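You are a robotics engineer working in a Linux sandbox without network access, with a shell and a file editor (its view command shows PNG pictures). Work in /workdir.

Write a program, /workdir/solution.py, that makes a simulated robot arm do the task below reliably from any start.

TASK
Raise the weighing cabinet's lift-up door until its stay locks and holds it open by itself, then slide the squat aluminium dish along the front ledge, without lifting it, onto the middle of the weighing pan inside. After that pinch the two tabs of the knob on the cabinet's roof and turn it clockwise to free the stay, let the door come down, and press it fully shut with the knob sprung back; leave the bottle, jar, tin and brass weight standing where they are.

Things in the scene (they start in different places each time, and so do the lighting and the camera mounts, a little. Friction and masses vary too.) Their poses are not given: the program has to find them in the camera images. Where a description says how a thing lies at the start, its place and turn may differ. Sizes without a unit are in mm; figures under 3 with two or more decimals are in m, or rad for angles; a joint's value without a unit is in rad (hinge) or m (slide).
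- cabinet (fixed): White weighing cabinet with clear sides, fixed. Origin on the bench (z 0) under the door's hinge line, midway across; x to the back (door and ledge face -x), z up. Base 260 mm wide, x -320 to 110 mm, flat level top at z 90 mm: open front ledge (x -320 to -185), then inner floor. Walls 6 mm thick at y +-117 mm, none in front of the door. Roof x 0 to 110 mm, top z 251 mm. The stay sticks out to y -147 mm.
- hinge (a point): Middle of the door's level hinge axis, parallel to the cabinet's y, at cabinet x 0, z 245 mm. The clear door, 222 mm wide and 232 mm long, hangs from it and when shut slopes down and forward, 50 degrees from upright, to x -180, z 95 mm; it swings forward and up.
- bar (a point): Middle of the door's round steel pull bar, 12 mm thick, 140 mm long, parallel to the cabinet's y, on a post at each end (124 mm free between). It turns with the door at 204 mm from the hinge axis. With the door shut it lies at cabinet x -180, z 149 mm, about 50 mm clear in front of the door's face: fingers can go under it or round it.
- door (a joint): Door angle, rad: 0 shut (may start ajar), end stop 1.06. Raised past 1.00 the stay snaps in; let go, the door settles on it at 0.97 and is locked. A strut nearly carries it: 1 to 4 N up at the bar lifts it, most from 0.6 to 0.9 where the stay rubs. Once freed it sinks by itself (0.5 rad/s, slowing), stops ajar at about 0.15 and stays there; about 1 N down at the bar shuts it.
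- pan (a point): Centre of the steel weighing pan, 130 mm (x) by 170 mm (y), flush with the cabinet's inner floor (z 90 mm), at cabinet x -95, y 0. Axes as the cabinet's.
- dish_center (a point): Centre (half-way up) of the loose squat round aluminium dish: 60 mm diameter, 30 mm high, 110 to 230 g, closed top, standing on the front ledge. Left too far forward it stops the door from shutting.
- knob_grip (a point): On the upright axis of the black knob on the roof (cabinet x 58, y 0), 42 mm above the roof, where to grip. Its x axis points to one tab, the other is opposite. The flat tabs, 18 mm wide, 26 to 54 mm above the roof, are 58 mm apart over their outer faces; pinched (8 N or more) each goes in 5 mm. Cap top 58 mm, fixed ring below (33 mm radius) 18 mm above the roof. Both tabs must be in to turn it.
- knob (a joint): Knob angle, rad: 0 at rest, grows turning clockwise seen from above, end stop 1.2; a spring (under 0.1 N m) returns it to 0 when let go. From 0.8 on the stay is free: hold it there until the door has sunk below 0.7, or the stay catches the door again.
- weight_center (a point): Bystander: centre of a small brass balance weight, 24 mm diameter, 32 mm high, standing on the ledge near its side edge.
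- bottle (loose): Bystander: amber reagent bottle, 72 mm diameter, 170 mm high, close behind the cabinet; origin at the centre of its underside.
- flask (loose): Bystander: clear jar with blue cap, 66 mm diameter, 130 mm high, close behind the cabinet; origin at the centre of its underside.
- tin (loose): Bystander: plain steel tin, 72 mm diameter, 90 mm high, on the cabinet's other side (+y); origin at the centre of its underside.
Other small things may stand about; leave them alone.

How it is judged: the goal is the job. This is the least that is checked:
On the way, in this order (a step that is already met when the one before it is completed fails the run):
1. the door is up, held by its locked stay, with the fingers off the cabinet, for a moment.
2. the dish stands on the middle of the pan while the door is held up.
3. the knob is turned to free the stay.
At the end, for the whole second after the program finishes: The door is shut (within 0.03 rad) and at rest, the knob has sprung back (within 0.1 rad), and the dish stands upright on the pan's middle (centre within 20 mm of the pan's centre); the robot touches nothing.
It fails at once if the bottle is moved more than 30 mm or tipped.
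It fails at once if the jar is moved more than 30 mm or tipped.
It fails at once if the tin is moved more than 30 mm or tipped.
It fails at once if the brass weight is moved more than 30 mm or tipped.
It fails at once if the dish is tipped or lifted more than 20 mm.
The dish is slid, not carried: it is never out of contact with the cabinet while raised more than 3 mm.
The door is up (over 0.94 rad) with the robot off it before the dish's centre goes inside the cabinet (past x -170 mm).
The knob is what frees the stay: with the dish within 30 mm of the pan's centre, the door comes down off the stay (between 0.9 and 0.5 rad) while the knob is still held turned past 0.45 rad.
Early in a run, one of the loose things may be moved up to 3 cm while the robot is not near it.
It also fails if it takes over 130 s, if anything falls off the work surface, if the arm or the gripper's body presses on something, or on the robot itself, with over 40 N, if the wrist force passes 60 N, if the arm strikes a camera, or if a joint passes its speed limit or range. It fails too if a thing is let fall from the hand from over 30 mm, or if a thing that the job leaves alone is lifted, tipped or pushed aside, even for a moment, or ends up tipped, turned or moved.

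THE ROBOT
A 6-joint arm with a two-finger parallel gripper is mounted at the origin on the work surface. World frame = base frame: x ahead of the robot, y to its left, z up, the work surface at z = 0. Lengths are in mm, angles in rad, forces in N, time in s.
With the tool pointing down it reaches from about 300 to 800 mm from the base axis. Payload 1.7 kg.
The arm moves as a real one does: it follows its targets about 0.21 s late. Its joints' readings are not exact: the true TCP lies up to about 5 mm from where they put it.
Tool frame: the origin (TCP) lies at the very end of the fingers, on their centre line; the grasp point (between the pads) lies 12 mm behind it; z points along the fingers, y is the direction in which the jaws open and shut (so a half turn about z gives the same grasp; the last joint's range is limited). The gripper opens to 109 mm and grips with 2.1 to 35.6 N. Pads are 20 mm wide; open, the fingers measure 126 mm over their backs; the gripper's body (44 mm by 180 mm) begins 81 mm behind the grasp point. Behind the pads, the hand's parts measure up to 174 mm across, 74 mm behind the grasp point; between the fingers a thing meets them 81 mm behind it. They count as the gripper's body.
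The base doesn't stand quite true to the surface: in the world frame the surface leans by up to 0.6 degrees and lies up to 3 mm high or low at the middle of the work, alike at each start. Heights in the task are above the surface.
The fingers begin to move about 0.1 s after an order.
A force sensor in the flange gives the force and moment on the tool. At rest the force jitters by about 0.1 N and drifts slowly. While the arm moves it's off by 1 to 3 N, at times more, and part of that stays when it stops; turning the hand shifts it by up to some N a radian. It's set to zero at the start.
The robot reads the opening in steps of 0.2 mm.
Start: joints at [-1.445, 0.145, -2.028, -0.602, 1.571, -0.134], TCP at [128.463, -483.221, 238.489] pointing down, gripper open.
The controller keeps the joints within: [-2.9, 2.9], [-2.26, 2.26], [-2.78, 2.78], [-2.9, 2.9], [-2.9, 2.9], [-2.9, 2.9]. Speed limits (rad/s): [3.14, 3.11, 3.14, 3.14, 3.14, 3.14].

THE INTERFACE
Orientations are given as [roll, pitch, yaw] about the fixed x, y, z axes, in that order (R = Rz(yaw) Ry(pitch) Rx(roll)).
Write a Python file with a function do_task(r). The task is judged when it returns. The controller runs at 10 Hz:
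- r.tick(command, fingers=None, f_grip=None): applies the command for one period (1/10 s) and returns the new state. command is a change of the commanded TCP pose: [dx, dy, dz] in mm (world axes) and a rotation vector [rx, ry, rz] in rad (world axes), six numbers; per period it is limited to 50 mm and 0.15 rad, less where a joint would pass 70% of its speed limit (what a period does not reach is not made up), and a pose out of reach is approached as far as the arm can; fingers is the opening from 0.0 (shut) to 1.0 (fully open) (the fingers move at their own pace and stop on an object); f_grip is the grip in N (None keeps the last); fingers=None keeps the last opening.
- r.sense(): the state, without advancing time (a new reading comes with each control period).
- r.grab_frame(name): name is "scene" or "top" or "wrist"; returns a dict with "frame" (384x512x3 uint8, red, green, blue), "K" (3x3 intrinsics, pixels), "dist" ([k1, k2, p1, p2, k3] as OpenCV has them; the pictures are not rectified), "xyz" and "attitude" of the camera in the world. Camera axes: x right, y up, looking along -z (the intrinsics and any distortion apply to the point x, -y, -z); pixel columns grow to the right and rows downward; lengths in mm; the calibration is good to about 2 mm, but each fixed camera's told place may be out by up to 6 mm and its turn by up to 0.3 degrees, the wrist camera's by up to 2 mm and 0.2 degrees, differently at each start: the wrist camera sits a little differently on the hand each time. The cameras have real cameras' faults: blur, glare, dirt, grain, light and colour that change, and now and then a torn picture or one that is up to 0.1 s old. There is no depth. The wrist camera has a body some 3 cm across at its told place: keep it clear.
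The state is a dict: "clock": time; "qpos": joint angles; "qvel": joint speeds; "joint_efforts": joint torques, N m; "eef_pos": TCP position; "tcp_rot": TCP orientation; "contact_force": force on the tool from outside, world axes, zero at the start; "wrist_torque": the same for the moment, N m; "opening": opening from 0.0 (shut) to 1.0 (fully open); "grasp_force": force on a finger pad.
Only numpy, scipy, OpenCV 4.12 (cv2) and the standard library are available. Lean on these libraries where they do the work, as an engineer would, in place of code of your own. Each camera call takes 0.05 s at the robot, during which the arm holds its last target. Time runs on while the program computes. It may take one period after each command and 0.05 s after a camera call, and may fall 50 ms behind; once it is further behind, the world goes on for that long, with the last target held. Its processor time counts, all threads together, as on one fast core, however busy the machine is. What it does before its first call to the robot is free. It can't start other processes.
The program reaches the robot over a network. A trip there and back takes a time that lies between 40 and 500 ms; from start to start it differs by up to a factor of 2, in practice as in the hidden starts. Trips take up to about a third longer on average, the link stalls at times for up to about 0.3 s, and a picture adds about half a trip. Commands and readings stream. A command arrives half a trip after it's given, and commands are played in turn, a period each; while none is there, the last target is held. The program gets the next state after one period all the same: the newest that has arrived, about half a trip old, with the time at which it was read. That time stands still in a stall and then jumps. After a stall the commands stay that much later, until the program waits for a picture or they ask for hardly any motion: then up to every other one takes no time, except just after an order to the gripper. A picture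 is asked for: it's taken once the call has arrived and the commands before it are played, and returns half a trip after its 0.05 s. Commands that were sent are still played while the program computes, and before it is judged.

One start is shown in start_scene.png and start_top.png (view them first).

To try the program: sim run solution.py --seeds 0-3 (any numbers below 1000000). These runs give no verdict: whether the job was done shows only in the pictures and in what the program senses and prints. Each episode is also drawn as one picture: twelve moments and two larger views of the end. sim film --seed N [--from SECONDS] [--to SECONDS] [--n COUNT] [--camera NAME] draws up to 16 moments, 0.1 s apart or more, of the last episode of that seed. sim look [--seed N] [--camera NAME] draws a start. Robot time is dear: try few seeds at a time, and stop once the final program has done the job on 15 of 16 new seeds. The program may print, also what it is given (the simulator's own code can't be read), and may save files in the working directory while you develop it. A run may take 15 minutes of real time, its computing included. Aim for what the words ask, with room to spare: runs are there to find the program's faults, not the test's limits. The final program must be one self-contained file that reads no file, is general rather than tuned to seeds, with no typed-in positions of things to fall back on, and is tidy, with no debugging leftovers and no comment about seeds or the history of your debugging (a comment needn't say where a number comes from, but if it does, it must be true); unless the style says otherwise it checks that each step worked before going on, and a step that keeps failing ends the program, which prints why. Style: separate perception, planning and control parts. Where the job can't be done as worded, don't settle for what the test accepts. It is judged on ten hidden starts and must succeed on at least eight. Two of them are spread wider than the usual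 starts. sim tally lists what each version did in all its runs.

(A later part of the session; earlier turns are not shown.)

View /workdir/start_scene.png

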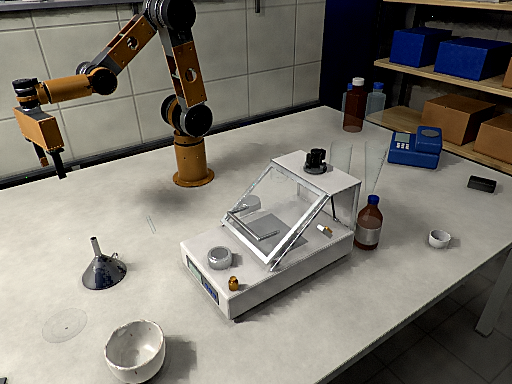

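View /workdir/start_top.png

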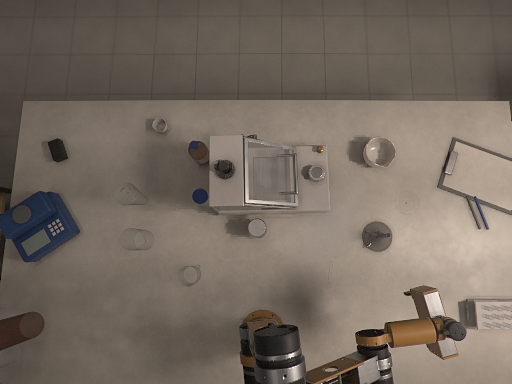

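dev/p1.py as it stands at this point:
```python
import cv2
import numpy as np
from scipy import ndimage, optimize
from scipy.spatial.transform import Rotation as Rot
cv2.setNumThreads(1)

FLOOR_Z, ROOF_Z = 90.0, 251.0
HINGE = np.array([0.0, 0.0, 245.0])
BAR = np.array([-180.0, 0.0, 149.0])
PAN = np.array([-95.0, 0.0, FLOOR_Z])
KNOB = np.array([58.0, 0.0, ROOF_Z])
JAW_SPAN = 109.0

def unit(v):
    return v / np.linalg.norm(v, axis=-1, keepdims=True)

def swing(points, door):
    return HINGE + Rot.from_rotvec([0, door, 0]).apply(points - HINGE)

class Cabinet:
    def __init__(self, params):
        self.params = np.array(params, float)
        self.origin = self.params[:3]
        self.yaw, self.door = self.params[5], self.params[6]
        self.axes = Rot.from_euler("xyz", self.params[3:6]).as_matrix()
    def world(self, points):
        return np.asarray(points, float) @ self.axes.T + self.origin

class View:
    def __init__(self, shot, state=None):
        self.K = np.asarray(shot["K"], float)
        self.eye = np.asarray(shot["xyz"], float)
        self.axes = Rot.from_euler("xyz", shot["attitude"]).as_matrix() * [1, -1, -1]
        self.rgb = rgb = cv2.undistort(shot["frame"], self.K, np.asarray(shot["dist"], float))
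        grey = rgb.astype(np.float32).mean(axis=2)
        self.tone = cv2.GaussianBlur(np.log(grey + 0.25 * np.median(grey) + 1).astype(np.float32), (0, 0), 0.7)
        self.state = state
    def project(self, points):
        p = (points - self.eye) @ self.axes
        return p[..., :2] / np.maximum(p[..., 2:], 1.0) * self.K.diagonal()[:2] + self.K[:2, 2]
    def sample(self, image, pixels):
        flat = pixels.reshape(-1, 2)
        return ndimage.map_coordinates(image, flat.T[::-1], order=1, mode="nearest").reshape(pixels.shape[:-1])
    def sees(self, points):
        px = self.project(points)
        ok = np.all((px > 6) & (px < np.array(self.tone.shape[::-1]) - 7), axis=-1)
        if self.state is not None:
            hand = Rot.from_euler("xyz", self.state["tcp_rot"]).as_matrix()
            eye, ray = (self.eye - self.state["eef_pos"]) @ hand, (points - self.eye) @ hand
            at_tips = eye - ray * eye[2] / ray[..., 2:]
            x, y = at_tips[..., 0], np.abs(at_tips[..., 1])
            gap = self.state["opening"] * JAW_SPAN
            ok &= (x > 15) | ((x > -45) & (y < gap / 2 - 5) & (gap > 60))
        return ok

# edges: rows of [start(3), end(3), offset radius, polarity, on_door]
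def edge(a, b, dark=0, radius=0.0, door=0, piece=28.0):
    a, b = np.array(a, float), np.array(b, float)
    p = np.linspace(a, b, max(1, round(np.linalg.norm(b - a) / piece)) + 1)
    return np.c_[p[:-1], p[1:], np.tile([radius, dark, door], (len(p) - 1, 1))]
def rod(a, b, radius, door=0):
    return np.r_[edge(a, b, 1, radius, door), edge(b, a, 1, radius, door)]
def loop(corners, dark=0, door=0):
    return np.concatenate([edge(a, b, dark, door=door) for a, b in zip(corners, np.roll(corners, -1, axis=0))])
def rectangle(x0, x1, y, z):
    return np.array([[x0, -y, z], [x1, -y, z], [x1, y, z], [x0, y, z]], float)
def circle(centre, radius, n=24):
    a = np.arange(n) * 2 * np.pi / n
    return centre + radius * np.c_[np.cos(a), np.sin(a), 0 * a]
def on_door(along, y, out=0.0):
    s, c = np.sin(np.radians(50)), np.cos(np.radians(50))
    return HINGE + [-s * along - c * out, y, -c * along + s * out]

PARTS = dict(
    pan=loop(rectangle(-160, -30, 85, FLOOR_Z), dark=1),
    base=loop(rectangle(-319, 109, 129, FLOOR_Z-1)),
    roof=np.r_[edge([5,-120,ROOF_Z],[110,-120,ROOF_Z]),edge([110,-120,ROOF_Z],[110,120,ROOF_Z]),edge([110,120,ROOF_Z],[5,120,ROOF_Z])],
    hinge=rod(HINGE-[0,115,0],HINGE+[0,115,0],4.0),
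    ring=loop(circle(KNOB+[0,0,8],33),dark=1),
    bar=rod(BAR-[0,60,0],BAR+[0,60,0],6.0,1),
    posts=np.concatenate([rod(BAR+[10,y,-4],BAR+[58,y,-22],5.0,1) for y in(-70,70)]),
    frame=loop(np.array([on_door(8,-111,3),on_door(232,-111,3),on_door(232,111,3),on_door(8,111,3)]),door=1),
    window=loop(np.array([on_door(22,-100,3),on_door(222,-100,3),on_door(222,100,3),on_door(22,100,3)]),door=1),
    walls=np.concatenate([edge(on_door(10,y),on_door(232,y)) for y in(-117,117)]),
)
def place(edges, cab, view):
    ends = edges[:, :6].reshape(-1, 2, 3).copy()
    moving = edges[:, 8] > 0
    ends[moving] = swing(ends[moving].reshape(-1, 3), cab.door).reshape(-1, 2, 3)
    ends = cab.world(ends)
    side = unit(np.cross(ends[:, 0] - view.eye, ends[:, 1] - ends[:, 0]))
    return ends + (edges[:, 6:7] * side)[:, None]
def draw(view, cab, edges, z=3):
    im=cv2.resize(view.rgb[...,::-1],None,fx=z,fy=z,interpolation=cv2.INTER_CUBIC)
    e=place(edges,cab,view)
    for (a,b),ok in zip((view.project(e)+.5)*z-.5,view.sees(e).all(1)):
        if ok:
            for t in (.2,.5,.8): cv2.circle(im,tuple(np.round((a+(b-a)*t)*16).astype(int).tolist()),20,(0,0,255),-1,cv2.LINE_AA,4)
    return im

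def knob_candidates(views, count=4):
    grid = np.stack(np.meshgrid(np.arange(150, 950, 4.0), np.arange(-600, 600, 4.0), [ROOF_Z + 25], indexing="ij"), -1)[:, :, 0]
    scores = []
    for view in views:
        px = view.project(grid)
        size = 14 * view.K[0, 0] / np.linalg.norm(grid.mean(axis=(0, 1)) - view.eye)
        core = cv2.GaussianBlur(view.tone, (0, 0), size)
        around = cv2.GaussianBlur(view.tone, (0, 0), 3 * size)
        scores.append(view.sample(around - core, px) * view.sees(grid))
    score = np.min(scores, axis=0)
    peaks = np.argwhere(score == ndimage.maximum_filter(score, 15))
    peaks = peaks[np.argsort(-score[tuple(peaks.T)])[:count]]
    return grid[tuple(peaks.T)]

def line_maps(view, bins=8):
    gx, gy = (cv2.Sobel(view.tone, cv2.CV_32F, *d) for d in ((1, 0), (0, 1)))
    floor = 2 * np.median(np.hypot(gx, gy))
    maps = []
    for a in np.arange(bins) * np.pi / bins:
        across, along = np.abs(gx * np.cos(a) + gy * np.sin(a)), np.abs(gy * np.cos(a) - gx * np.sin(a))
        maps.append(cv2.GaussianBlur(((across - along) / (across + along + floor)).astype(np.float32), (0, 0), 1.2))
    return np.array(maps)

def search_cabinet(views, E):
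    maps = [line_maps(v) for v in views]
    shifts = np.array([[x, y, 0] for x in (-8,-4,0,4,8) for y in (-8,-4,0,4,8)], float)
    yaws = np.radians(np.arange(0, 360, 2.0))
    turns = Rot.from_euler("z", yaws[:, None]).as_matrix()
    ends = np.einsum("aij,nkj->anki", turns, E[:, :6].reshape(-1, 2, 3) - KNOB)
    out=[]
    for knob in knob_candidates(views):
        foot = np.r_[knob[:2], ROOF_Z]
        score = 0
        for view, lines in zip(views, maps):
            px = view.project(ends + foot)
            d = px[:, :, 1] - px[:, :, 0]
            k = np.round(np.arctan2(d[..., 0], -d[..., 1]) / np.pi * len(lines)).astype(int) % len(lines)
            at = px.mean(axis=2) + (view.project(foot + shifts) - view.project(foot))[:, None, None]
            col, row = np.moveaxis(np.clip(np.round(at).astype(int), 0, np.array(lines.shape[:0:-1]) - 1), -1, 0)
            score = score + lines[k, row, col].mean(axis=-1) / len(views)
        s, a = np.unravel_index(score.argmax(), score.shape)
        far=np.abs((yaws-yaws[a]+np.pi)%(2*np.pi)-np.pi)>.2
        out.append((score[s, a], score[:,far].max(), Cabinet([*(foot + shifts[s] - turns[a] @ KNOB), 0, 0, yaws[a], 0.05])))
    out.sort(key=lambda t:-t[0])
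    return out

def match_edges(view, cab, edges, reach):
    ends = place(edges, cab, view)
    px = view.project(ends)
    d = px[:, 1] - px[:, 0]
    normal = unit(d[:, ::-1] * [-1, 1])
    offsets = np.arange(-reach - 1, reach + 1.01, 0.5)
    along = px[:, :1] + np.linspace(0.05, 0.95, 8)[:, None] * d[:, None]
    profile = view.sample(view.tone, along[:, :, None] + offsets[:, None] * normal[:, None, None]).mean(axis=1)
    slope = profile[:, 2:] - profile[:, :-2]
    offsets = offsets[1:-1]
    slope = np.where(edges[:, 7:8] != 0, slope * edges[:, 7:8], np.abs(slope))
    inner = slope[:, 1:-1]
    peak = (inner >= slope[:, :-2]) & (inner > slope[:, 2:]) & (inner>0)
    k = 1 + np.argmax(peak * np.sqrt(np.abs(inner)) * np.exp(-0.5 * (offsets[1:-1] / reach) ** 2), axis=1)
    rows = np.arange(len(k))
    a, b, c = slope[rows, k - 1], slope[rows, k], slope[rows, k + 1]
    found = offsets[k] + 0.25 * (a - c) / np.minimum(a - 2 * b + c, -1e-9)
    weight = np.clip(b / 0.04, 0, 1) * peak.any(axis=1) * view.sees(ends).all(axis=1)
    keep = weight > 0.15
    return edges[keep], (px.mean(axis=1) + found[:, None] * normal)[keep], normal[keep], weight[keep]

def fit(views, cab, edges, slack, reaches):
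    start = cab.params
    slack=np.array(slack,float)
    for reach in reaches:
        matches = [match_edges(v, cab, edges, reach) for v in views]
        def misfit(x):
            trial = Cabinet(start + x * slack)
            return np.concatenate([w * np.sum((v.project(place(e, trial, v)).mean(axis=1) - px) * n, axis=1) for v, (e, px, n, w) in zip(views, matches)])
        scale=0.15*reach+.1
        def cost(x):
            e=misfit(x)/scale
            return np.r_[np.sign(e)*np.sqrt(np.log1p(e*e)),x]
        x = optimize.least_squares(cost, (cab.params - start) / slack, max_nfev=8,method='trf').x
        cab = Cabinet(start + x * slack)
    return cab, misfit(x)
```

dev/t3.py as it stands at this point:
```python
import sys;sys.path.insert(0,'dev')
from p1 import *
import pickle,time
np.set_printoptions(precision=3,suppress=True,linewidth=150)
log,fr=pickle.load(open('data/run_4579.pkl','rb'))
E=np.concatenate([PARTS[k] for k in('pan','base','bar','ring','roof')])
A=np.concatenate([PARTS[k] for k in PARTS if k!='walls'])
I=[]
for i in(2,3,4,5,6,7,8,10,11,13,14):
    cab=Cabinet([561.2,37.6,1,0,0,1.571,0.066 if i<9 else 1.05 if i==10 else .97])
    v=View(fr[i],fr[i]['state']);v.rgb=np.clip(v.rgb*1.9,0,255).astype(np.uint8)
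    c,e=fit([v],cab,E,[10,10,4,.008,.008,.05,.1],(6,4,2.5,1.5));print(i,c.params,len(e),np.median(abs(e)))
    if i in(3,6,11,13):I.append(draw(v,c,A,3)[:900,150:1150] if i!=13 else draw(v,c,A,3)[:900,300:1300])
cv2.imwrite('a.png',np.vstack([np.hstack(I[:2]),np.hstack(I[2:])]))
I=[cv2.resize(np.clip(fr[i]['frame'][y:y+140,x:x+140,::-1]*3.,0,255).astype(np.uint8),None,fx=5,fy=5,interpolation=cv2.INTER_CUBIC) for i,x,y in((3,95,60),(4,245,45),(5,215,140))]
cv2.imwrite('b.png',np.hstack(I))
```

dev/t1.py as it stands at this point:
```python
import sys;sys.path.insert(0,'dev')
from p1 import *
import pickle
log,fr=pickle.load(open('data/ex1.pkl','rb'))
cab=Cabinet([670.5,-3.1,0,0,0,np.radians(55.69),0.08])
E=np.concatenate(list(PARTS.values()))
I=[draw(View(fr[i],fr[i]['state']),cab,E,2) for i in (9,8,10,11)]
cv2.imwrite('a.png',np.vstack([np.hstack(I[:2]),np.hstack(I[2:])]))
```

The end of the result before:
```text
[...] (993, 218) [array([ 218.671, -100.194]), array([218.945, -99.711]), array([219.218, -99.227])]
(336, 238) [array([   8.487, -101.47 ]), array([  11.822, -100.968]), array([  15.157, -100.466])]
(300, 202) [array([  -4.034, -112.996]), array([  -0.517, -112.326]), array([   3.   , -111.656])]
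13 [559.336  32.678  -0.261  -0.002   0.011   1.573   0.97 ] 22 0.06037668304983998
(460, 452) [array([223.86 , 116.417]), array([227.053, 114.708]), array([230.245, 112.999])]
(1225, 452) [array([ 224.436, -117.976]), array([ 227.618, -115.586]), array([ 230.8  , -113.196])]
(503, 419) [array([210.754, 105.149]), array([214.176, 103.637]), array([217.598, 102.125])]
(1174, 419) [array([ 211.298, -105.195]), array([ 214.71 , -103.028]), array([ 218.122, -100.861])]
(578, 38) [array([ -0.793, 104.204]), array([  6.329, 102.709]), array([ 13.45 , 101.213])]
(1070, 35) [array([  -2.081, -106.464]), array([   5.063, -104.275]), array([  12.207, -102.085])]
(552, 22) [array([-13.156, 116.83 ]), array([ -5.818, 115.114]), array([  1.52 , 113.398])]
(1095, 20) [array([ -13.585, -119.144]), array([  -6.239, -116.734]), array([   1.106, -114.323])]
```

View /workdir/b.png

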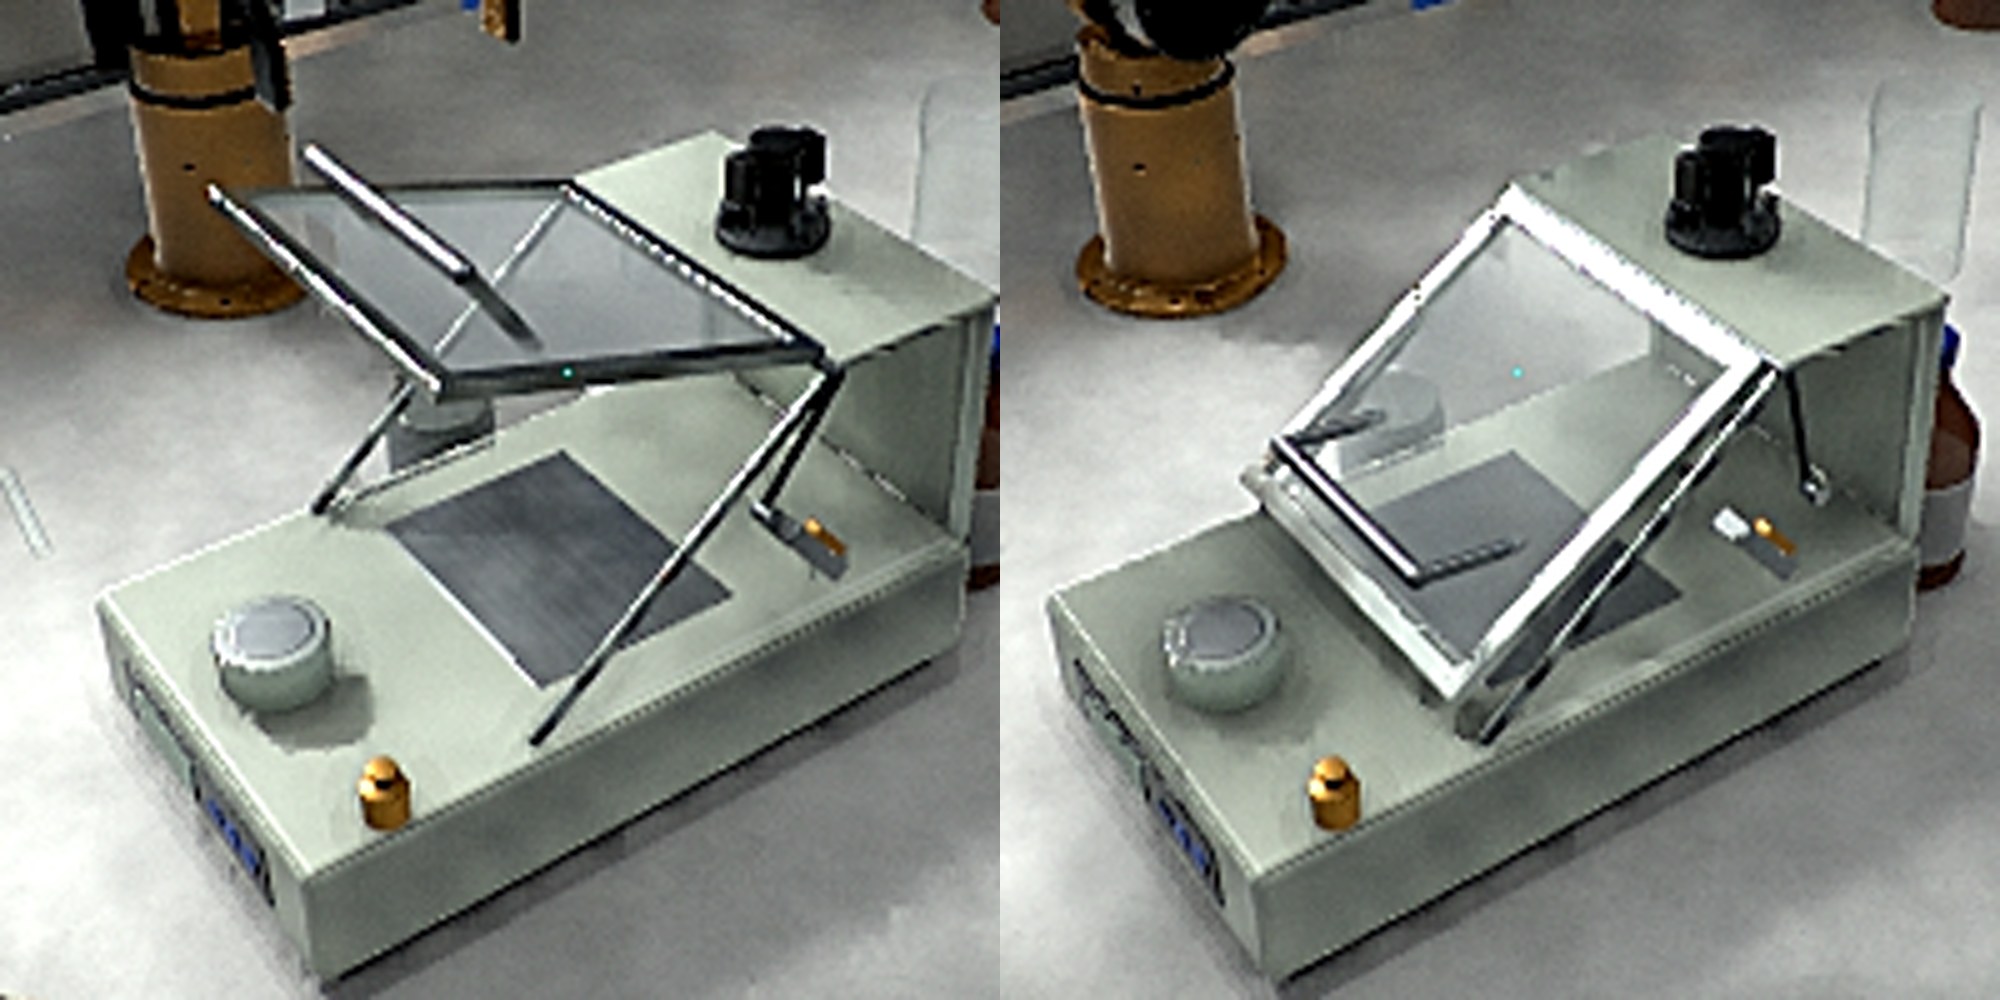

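```bash
cd /workdir; cat > dev/part1.py <<'E'
"""Open the weighing cabinet, slide the dish onto the pan, free the stay and shut the door.

Perception  fits an edge model of the cabinet (pose, door angle, knob angle) and of the dish
            to the pictures: coarsely with the fixed cameras, finely with the wrist camera.
Planning    turns those estimates into hand poses and checks them against the arm's kinematics.
Control     streams the poses to the arm, watches the wrist force and works the jaws.
The job     runs the steps in order, checks each one and tries it again if it did not work.

Lengths are in mm, angles in rad. A hand pose is [x, y, z, yaw, tilt]: yaw is the heading of
the hand's camera side, tilt swings the fingers from straight down towards that heading.
"""
import cv2
import numpy as np
from scipy import ndimage, optimize
from scipy.spatial.transform import Rotation

cv2.setNumThreads(1)

# Cabinet frame: x to the back, z up, origin on the bench under the middle of the hinge.
FLOOR_Z = 90.0
ROOF_Z = 251.0
HINGE = np.array([0.0, 0.0, 245.0])
BAR = np.array([-180.0, 0.0, 149.0])
PAN = np.array([-95.0, 0.0, FLOOR_Z])
KNOB = np.array([58.0, 0.0, ROOF_Z])
UP = np.array([0.0, 0.0, 1.0])
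DOOR_SLOPE = np.radians(50)
DOOR_STOP = 1.06
BAR_THICKNESS = 12.0
TABS_PINCHED = 48.0
DISH_RADIUS = 30.0
DISH_HEIGHT = 30.0
JAW_SPAN = 109.0
PERIOD = 0.1


class StepFailed(Exception):
    """A step did not work; the message says why."""


def unit(vectors):
    return vectors / np.linalg.norm(vectors, axis=-1, keepdims=True)


def about_z(angle):
    return Rotation.from_rotvec(np.multiply.outer(angle, UP)).as_matrix()


def about_y(angle):
    return Rotation.from_rotvec([0.0, angle, 0.0]).as_matrix()


def bar_at(door):
    """Middle of the pull bar in the cabinet frame, for a door angle."""
    return HINGE + about_y(door) @ (BAR - HINGE)


class Cabinet:
    """Where the cabinet stands and how its joints are set."""

    DOOR, KNOB = 6, 7

    def __init__(self, params):
        """params: x, y, z, roll, pitch, yaw, door angle, heading of the tabs in the cabinet."""
        self.params = np.array(params, float)
        self.origin = self.params[:3]
        self.axes = Rotation.from_euler("xyz", self.params[3:6]).as_matrix()
        self.yaw, self.door, self.tabs = self.params[5:]

    def world(self, points):
        return np.asarray(points, float) @ self.axes.T + self.origin

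    def local(self, points):
        return (points - self.origin) @ self.axes

    def with_joint(self, joint, angle):
        params = self.params.copy()
        params[joint] = angle
        return Cabinet(params)


# ======================================================================================
# Perception: the edge model
# ======================================================================================

# A short straight piece of outline, with the object on its left as seen by the camera.
# depth: the same edge on the object's far face, which is the outline when it lies further out.
# radius: for round rods, whose outline lies this far from their axis.
# dark: the object is known to be darker than what is beside it.
# joint: the index of the cabinet parameter that moves it, or 0.
EDGE = np.dtype([("ends", float, (2, 3)), ("depth", float, 3), ("radius", float),
                 ("dark", bool), ("joint", int)])


def line(start, end, **fields):
    count = max(1, round(np.linalg.norm(np.subtract(end, start)) / 28))
    points = np.linspace(start, end, count + 1)
    edges = np.zeros(count, EDGE)
    edges["ends"] = np.stack([points[:-1], points[1:]], axis=1)
    for name, value in fields.items():
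        edges[name] = value
    return edges


def chain(corners, **fields):
    return np.concatenate([line(a, b, **fields) for a, b in zip(corners, corners[1:])])


def rod(start, end, radius, **fields):
    return chain([start, end, start], radius=radius, **fields)


def rectangle(x0, x1, half_width, z):
    return np.array([[x0, -half_width, z], [x1, -half_width, z], [x1, half_width, z],
                     [x0, half_width, z], [x0, -half_width, z]])


def circle(radius, z, sides=24):
    angles = np.linspace(0, 2 * np.pi, sides + 1)
    return np.c_[radius * np.cos(angles), radius * np.sin(angles), np.full(sides + 1, z)]


def on_door(points):
    """From the shut door's frame (x towards the hinge, z out of its face) to the cabinet's."""
    return HINGE + np.asarray(points, float) @ about_y(DOOR_SLOPE - np.pi / 2).T

E
cat > dev/part3.py <<'E'

def place(edges, cabinet):
    """World positions of the edges' ends, and their depth vectors."""
    ends, depth = edges["ends"].copy(), edges["depth"].copy()
    for joint, pivot, turn in ((Cabinet.DOOR, HINGE, about_y(cabinet.door)),
                               (Cabinet.KNOB, KNOB, about_z(cabinet.tabs))):
        moved = edges["joint"] == joint
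        ends[moved] = (ends[moved] - pivot) @ turn.T + pivot
        depth[moved] = depth[moved] @ turn.T
    return cabinet.world(ends), depth @ cabinet.axes.T


# ======================================================================================
# Perception: pictures
# ======================================================================================

class View:
    """An undistorted picture with its camera. hand is the robot's state, for the wrist camera."""

    def __init__(self, shot, hand=None):
        self.hand = hand
        self.K = np.asarray(shot["K"], float)
        self.eye = np.asarray(shot["xyz"], float)
        self.axes = Rotation.from_euler("xyz", shot["attitude"]).as_matrix() * [1, -1, -1]
        picture = cv2.undistort(shot["frame"], self.K, np.asarray(shot["dist"], float))
        grey = picture.astype(np.float32).mean(axis=2)
        # On a log scale an edge's contrast hardly depends on the lighting.
        self.tone = cv2.GaussianBlur(np.log(grey + 0.25 * np.median(grey) + 1), (0, 0), 0.7)
        smooth = cv2.GaussianBlur(self.tone, (0, 0), 0.7)
        self.gradient = np.gradient(smooth)[::-1]
        self.grain = max(2 * float(np.median(np.hypot(*self.gradient))), 0.004)

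    def project(self, points):
        p = (points - self.eye) @ self.axes
        return p[..., :2] / np.maximum(p[..., 2:], 1.0) * self.K.diagonal()[:2] + self.K[:2, 2]

    @staticmethod
    def sample(image, pixels):
        return ndimage.map_coordinates(image, np.moveaxis(pixels, -1, 0)[::-1], order=1,
                                       mode="nearest")

    def sees(self, points):
        """Whether points are in the picture and not behind the robot's own hand."""
        pixels = self.project(points)
        seen = np.all((pixels > 6) & (pixels < np.array(self.tone.shape[::-1]) - 7), axis=-1)
        if self.hand is not None:
            tool = Rotation.from_euler("xyz", self.hand["tcp_rot"]).as_matrix()
            eye, ray = (self.eye - self.hand["eef_pos"]) @ tool, (points - self.eye) @ tool
            at_tips = eye - ray * eye[2] / ray[..., 2:]
            x, y = at_tips[..., 0], np.abs(at_tips[..., 1])
            gap = self.hand["opening"] * JAW_SPAN
            seen &= (x > 15) | ((x > -45) & (y < gap / 2 - 5) & (gap > 60))
        return seen

    def outline(self, edges, ends, depth):
        """World positions of placed edges as this camera sees them."""
        start, end = ends[..., 0, :], ends[..., 1, :]
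        outward = unit(np.cross(start - self.eye, end - start))
        far_face = np.sum(depth * outward, axis=-1, keepdims=True) > 0
        return ends + (edges["radius"][:, None] * outward + far_face * depth)[..., None, :]

    def support(self, edges, ends, depth, samples=(0.2, 0.5, 0.8)):
        """How well the picture bears placed edges out, -1 to 1; leading axes are hypotheses."""
        ends = self.outline(edges, ends, depth)
        pixels = self.project(ends)
        start, run = pixels[..., :1, :], np.diff(pixels, axis=-2)
        gx, gy = (self.sample(g, start + np.array(samples)[:, None] * run) for g in self.gradient)
        tx, ty = np.moveaxis(unit(run), -1, 0)
        across, along = gy * tx - gx * ty, np.abs(gx * tx + gy * ty)
        across = np.where(edges["dark"][:, None], np.maximum(across, 0), np.abs(across))
        score = (across - along) / (np.hypot(gx, gy) + self.grain)
        seen = self.sees(ends.mean(axis=-2))
        return (score.mean(axis=-1) * seen).sum(axis=-1) / np.maximum(seen.sum(axis=-1),
                                                                      len(edges) / 3)

    def match(self, edges, cabinet, reach):
        """Finds each edge within reach pixels: (edges found, pixel, normal, weight)."""
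        ends = self.outline(edges, *place(edges, cabinet))
        pixels = self.project(ends)
        run = pixels[:, 1] - pixels[:, 0]
        normal = unit(run[:, ::-1] * [-1, 1])
        offsets = np.arange(-reach - 1, reach + 1.01, 0.5)
        along = pixels[:, :1] + np.linspace(0.05, 0.95, 8)[:, None] * run[:, None]
        strip = along[:, :, None] + offsets[:, None] * normal[:, None, None]
        profile = self.sample(self.tone, strip).mean(axis=1)
        slope = profile[:, 2:] - profile[:, :-2]
        slope = np.where(edges["dark"][:, None], slope, np.abs(slope))
        before, here, after = slope[:, :-2], slope[:, 1:-1], slope[:, 2:]
        offsets = offsets[2:-2]
        peak = (here >= before) & (here > after) & (here > 0)
        merit = peak * np.sqrt(np.abs(here)) * np.exp(-0.5 * (offsets / reach) ** 2)
        best = np.arange(len(edges)), merit.argmax(axis=1)
        curvature = np.minimum(before[best] - 2 * here[best] + after[best], -1e-9)
        offset = offsets[best[1]] + 0.25 * (before[best] - after[best]) / curvature
        weight = np.clip(here[best] / 0.04, 0, 1) * peak[best] * self.sees(ends).all(axis=1)
        found = weight > 0.15
        pixel = pixels.mean(axis=1) + offset[:, None] * normal
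        return edges[found], pixel[found], normal[found], weight[found]


# ======================================================================================
# Perception: estimates
# ======================================================================================

def fit(views, cabinet, edges, slack, reaches):
    """Refines the cabinet on the views' edges; slack is how far each parameter may be out."""
    start, slack = cabinet.params, np.array(slack, float)
    free = np.diag(slack)[:, slack > 0]
    x = np.zeros(free.shape[1])
    for reach in reaches:
        matches = [view.match(edges, cabinet, reach) for view in views]

        def misfit(x):
            trial = Cabinet(start + free @ x)
            errors = []
            for view, (found, pixel, normal, weight) in zip(views, matches):
                middle = view.project(view.outline(found, *place(found, trial))).mean(axis=1)
                errors.append(weight * np.sum((middle - pixel) * normal, axis=1))
            errors = np.concatenate(errors) / (0.15 * reach + 0.2)
            return np.r_[np.sign(errors) * np.sqrt(np.log1p(errors ** 2)), x]   # Cauchy loss

        x = optimize.least_squares(misfit, x, max_nfev=6).x
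        cabinet = Cabinet(start + free @ x)
    return cabinet


def knob_candidates(views, count=4):
    """Places at roof height where all the views show a dark blob of the knob's size."""
    grid = np.mgrid[150:950:4, -600:600:4, :1].astype(float).transpose(1, 2, 3, 0)[:, :, 0]
    grid += (ROOF_Z + 25) * UP
    darkness = []
    for view in views:
        size = 14 * view.K[0, 0] / np.linalg.norm(grid.mean(axis=(0, 1)) - view.eye)
        core, around = (cv2.GaussianBlur(view.tone, (0, 0), s) for s in (size, 3 * size))
        darkness.append(view.sample(around - core, view.project(grid)) * view.sees(grid))
    darkness = np.min(darkness, axis=0)
    peaks = darkness == ndimage.maximum_filter(darkness, 15)
    return grid[peaks][np.argsort(-darkness[peaks])[:count]] - 25 * UP


def search_cabinet(views):
    """The cabinet's rough pose from the fixed cameras, and its support."""
    yaws = np.radians(np.arange(0, 360, 2.0))
    turns = about_z(yaws)
    ends = np.einsum("aij,nkj->anki", turns, BODY_EDGES["ends"] - KNOB)
    shifts = np.array([[x, y, 0.0] for x in (-5, 0, 5) for y in (-5, 0, 5)])
    knobs = knob_candidates(views)

    def scores(view, knob):
        return view.support(BODY_EDGES, ends + knob, BODY_EDGES["depth"], samples=(0.5,))

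    knob = max(knobs, key=lambda k: sum(scores(v, k).max() for v in views))
    # The cameras' told places disagree a little, so each may shift the cabinet its own way.
    score = np.mean([np.max([scores(v, knob + s) for s in shifts], axis=0) for v in views], axis=0)
    best = score.argmax()
    return Cabinet([*(knob - turns[best] @ KNOB), 0, 0, yaws[best], 0, 0]), score[best]


def scan_joint(sights, joint, edges, angles):
    """The best supported angle of a joint and its support; sights are (view, cabinet) pairs."""
    score = np.zeros(len(angles))
    for view, cabinet in sights:
        ends, depth = zip(*(place(edges, cabinet.with_joint(joint, a)) for a in angles))
        score += view.support(edges, np.array(ends), np.array(depth)) / len(sights)
    return angles[score.argmax()], score.max()


def search_dish(view, cabinet, x_range, y_range):
    """The middle of the dish's underside in the cabinet frame, and its support."""
    ends, depth = place(DISH_EDGES, cabinet)

    def best_of(xs, ys):
        spots = np.array([[x, y, 0.0] for x in xs for y in ys])
        shifted = ends + (spots @ cabinet.axes.T)[:, None, None]
        score = view.support(DISH_EDGES, shifted, depth, samples=(0.5,))
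        return spots[score.argmax()], score.max()

    spot, _ = best_of(np.arange(*x_range, 2.0), np.arange(*y_range, 2.0))
    spot, score = best_of(*(np.linspace(c - 2, c + 2, 9) for c in spot[:2]))
    return spot + FLOOR_Z * UP, score

E
cat > dev/cal.py <<'E'
exec(open('dev/part1.py').read());exec(open('dev/part3.py').read())
import pickle
np.set_printoptions(precision=3,suppress=True,linewidth=150)
G=dict(bw=128,bx=-318,rw=120,rx=110,rr=33,rh=8,hr=4,hx=0,hz=245,wy=117,wr=4,wo=0,f0=1,f1=232,fy=112,fo=8,ft=8,w0=13,w1=219,wyy=100,wt=4,pr=5,py=68,cr=16,t0=19,t1=29,tw=9)
def model(g):
    globals().update({k:v for k,v in g.items()})
    out=on_door([0,0,1])-HINGE
    D=Cabinet.DOOR;K=Cabinet.KNOB
    tab=rectangle(t0,t1,tw,54)
    P=[chain(rectangle(-160,-30,85,90.),dark=True),
      chain([[-30,bw,90],[bx,bw,90],[bx,-bw,90],[-30,-bw,90]]),
      chain(rectangle(8,rx,rw,251)[:4]),
      chain(KNOB+circle(rr,rh),dark=True,depth=-rh*UP),
      rod([hx,-112,hz],[hx,112,hz],hr,dark=True)[8:],
      *[rod(on_door([-30,y,wo]),on_door([-225,y,wo]),wr) for y in(-wy,wy)],
      chain(on_door(rectangle(-f1,-f0,fy,fo)[[1,0,3,2]][::-1]),depth=-ft*out,joint=D),
      chain(on_door(rectangle(-w1,-w0,wyy,fo)[::-1]),depth=-wt*out,joint=D),
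      rod(BAR-[0,60,0],BAR+[0,60,0],6,joint=D),
      *[rod(BAR+[10,y,0],BAR+[58,y,0],pr,joint=D) for y in(-py,py)],
      chain(KNOB+circle(cr,58,12),joint=K),
      *[chain(KNOB+tab*[s,s,1],joint=K,depth=-28*UP,dark=True) for s in(1,-1)]]
    return np.concatenate(P)
def draw(view,rgb,cab,edges,z=3):
    im=cv2.resize(np.clip(rgb[...,::-1]*(170/np.median(rgb)),0,255).astype(np.uint8),None,fx=z,fy=z,interpolation=cv2.INTER_CUBIC)
    e=view.outline(edges,*place(edges,cab))
    for (a,b),ok in zip((view.project(e)+.5)*z-.5,view.sees(e).all(1)):
        if ok:
            for t in (.2,.5,.8): cv2.circle(im,tuple(np.round((a+(b-a)*t)*16).astype(int).tolist()),20,(0,0,255),-1,cv2.LINE_AA,4)
    return im
if __name__=='__main__':
  f1_=pickle.load(open('data/run_4579.pkl','rb'))[1];f0_=pickle.load(open('data/ex1.pkl','rb'))[1]
  S=[(f1_[i],[561.2,37.6 if i<13 else 34,1,0,0,1.571,.08 if i<9 else .97,0]) for i in(2,3,4,5,6,7,11,13,14)]+[(f0_[i],[670,-3,0,0,0,.972,.08,0]) for i in(4,5,8,9,10,11)]
  V=[View(f,f['state']) for f,_ in S]
  keys=list(G);g=np.array([G[k] for k in keys],float);g0=g.copy()
  sl=np.array([5,5,4,.008,.008,.02,.03,.05])
  E=model(G);C=[fit([v],Cabinet(p),E,sl,(6,4,2.5,1.5)) for v,(_,p) in zip(V,S)]
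  for it in range(4):
    E=model(dict(zip(keys,g)));n=len(E)
    Es=[model(dict(zip(keys,g+.05*e))) for e in np.eye(len(g))];assert all(len(e)==n for e in Es)
    rows=[];res=[];W=[]
    for j,(v,c) in enumerate(zip(V,C)):
        e,px,nr,w=v.match(E,c,2.5 if it<2 else 1.5)
        idx=[np.flatnonzero(E==k)[0] for k in e]
        f=lambda EE,c:np.sum((v.project(v.outline(EE[idx],*place(EE[idx],c))).mean(1)-px)*nr,1)
        r0=f(E,c);J=np.zeros((len(idx),len(g)+8*len(V)))
        for k,EE in enumerate(Es):J[:,k]=(f(EE,c)-r0)/.05
        for k in range(8):J[:,len(g)+8*j+k]=(f(E,Cabinet(c.params+np.eye(8)[k]*sl*.01))-r0)/.01
        rows.append(J);res.append(r0);W.append(w)
    J=np.vstack(rows);r0=np.concatenate(res);w=np.concatenate(W)
    pri=np.r_[(g-g0)/3,np.concatenate([(c.params-p)/sl for c,(_,p) in zip(C,S)])];PJ=np.diag(np.r_[np.ones(len(g))/3,np.ones(8*len(V))])
    d=np.zeros(J.shape[1])
    for k in range(15):
        ww=w/.4/np.sqrt(1+((r0+J@d)/.4)**2)
        d=np.linalg.lstsq(np.vstack([J*ww[:,None],PJ]),-np.r_[r0*ww,pri],rcond=None)[0]
    g+=d[:len(g)];C=[Cabinet(c.params+d[len(g)+8*j:][:8]*sl) for j,c in enumerate(C)]
    print(np.median(abs(r0+J@d)),{k:round(float(x),1) for k,x in zip(keys,g)})
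  for c in C:print(c.params)
  E=model(dict(zip(keys,g)))
  I=[draw(V[j],cv2.undistort(S[j][0]['frame'],S[j][0]['K'],S[j][0]['dist']),C[j],E,3)[:800,x:x+1000] for j,x in((1,250),(8,250),(6,100),(13,0))]
  cv2.imwrite('a.png',np.vstack([np.hstack(I[:2]),np.hstack(I[2:])]))
E
python3 dev/cal.py
```

View /workdir/a.png

```text
0.3672538309270635 {'bw': 127.0, 'bx': -318.0, 'rw': 121.2, 'rx': 111.5, 'rr': 32.3, 'rh': 9.4, 'hr': 1.9, 'hx': -4.1, 'hz': 248.1, 'wy': 117.0, 'wr': 3.6, 'wo': 0.5, 'f0': 1.0, 'f1': 232.9, 'fy': 112.7, 'fo': 9.8, 'ft': 7.1, 'w0': 12.2, 'w1': 219.3, 'wyy': 102.2, 'wt': 5.6, 'pr': 4.6, 'py': 69.6, 'cr': 15.8, 't0': 20.1, 't1': 28.4, 'tw': 8.5}
0.3007353754181843 {'bw': 126.6, 'bx': -318.0, 'rw': 121.9, 'rx': 111.6, 'rr': 32.2, 'rh': 9.0, 'hr': -0.2, 'hx': -6.7, 'hz': 248.8, 'wy': 116.7, 'wr': 3.4, 'wo': 0.6, 'f0': 1.0, 'f1': 233.2, 'fy': 112.8, 'fo': 9.8, 'ft': 6.7, 'w0': 11.8, 'w1': 219.0, 'wyy': 102.8, 'wt': 5.0, 'pr': 4.7, 'py': 70.0, 'cr': 15.6, 't0': 20.2, 't1': 28.3, 'tw': 8.0}
0.2606122637411815 {'bw': 126.5, 'bx': -318.0, 'rw': 121.8, 'rx': 111.6, 'rr': 32.3, 'rh': 8.6, 'hr': -2.2, 'hx': -8.9, 'hz': 248.4, 'wy': 116.5, 'wr': 3.3, 'wo': 1.0, 'f0': 1.0, 'f1': 233.2, 'fy': 112.8, 'fo': 9.8, 'ft': 6.9, 'w0': 11.8, 'w1': 218.9, 'wyy': 102.7, 'wt': 4.2, 'pr': 4.7, 'py': 70.0, 'cr': 15.5, 't0': 20.2, 't1': 28.2, 'tw': 8.0}
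0.2532797672350732 {'bw': 126.5, 'bx': -318.0, 'rw': 121.8, 'rx': 111.5, 'rr': 32.3, 'rh': 8.4, 'hr': -3.0, 'hx': -9.6, 'hz': 248.2, 'wy': 116.5, 'wr': 3.4, 'wo': 1.1, 'f0': 1.0, 'f1': 233.2, 'fy': 112.8, 'fo': 9.7, 'ft': 6.9, 'w0': 12.0, 'w1': 218.9, 'wyy': 102.6, 'wt': 3.7, 'pr': 4.7, 'py': 70.0, 'cr': 15.4, 't0': 20.2, 't1': 28.1, 'tw': 7.9}
[561.31   36.636   0.99   -0.004   0.008   1.574   0.117  -0.025]
[561.058  37.813   2.39   -0.004   0.      1.573   0.113   0.013]
[561.275  37.01    2.179  -0.005   0.007   1.574   0.059  -0.014]
[561.192  36.201   0.941  -0.005   0.01    1.576   0.058   0.004]
[561.154  37.226   1.915  -0.005   0.004   1.574   0.118  -0.   ]
[560.655  37.481   3.284  -0.005  -0.007   1.579   0.067  -0.   ]
[561.231  36.816   1.189  -0.005   0.006   1.57    0.972  -0.023]
[559.488  30.398   1.943  -0.003   0.021   1.573   0.954   0.   ]
[558.884  31.456   1.216   0.003   0.007   1.574   0.97    0.   ]
[669.286  -3.155   4.329  -0.005  -0.006   0.967   0.07   -0.   ]
[668.947  -3.747   2.907  -0.007  -0.005   0.969   0.074   0.   ]
[668.689  -5.645   3.732  -0.006  -0.006   0.966   0.068  -0.   ]
[670.999  -2.998   3.551  -0.01   -0.006   0.97    0.073  -0.   ]
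[671.398  -3.817   3.162  -0.013  -0.004   0.965   0.077   0.   ]
[670.355  -3.294   2.856  -0.006  -0.005   0.967   0.081  -0.   ]
```

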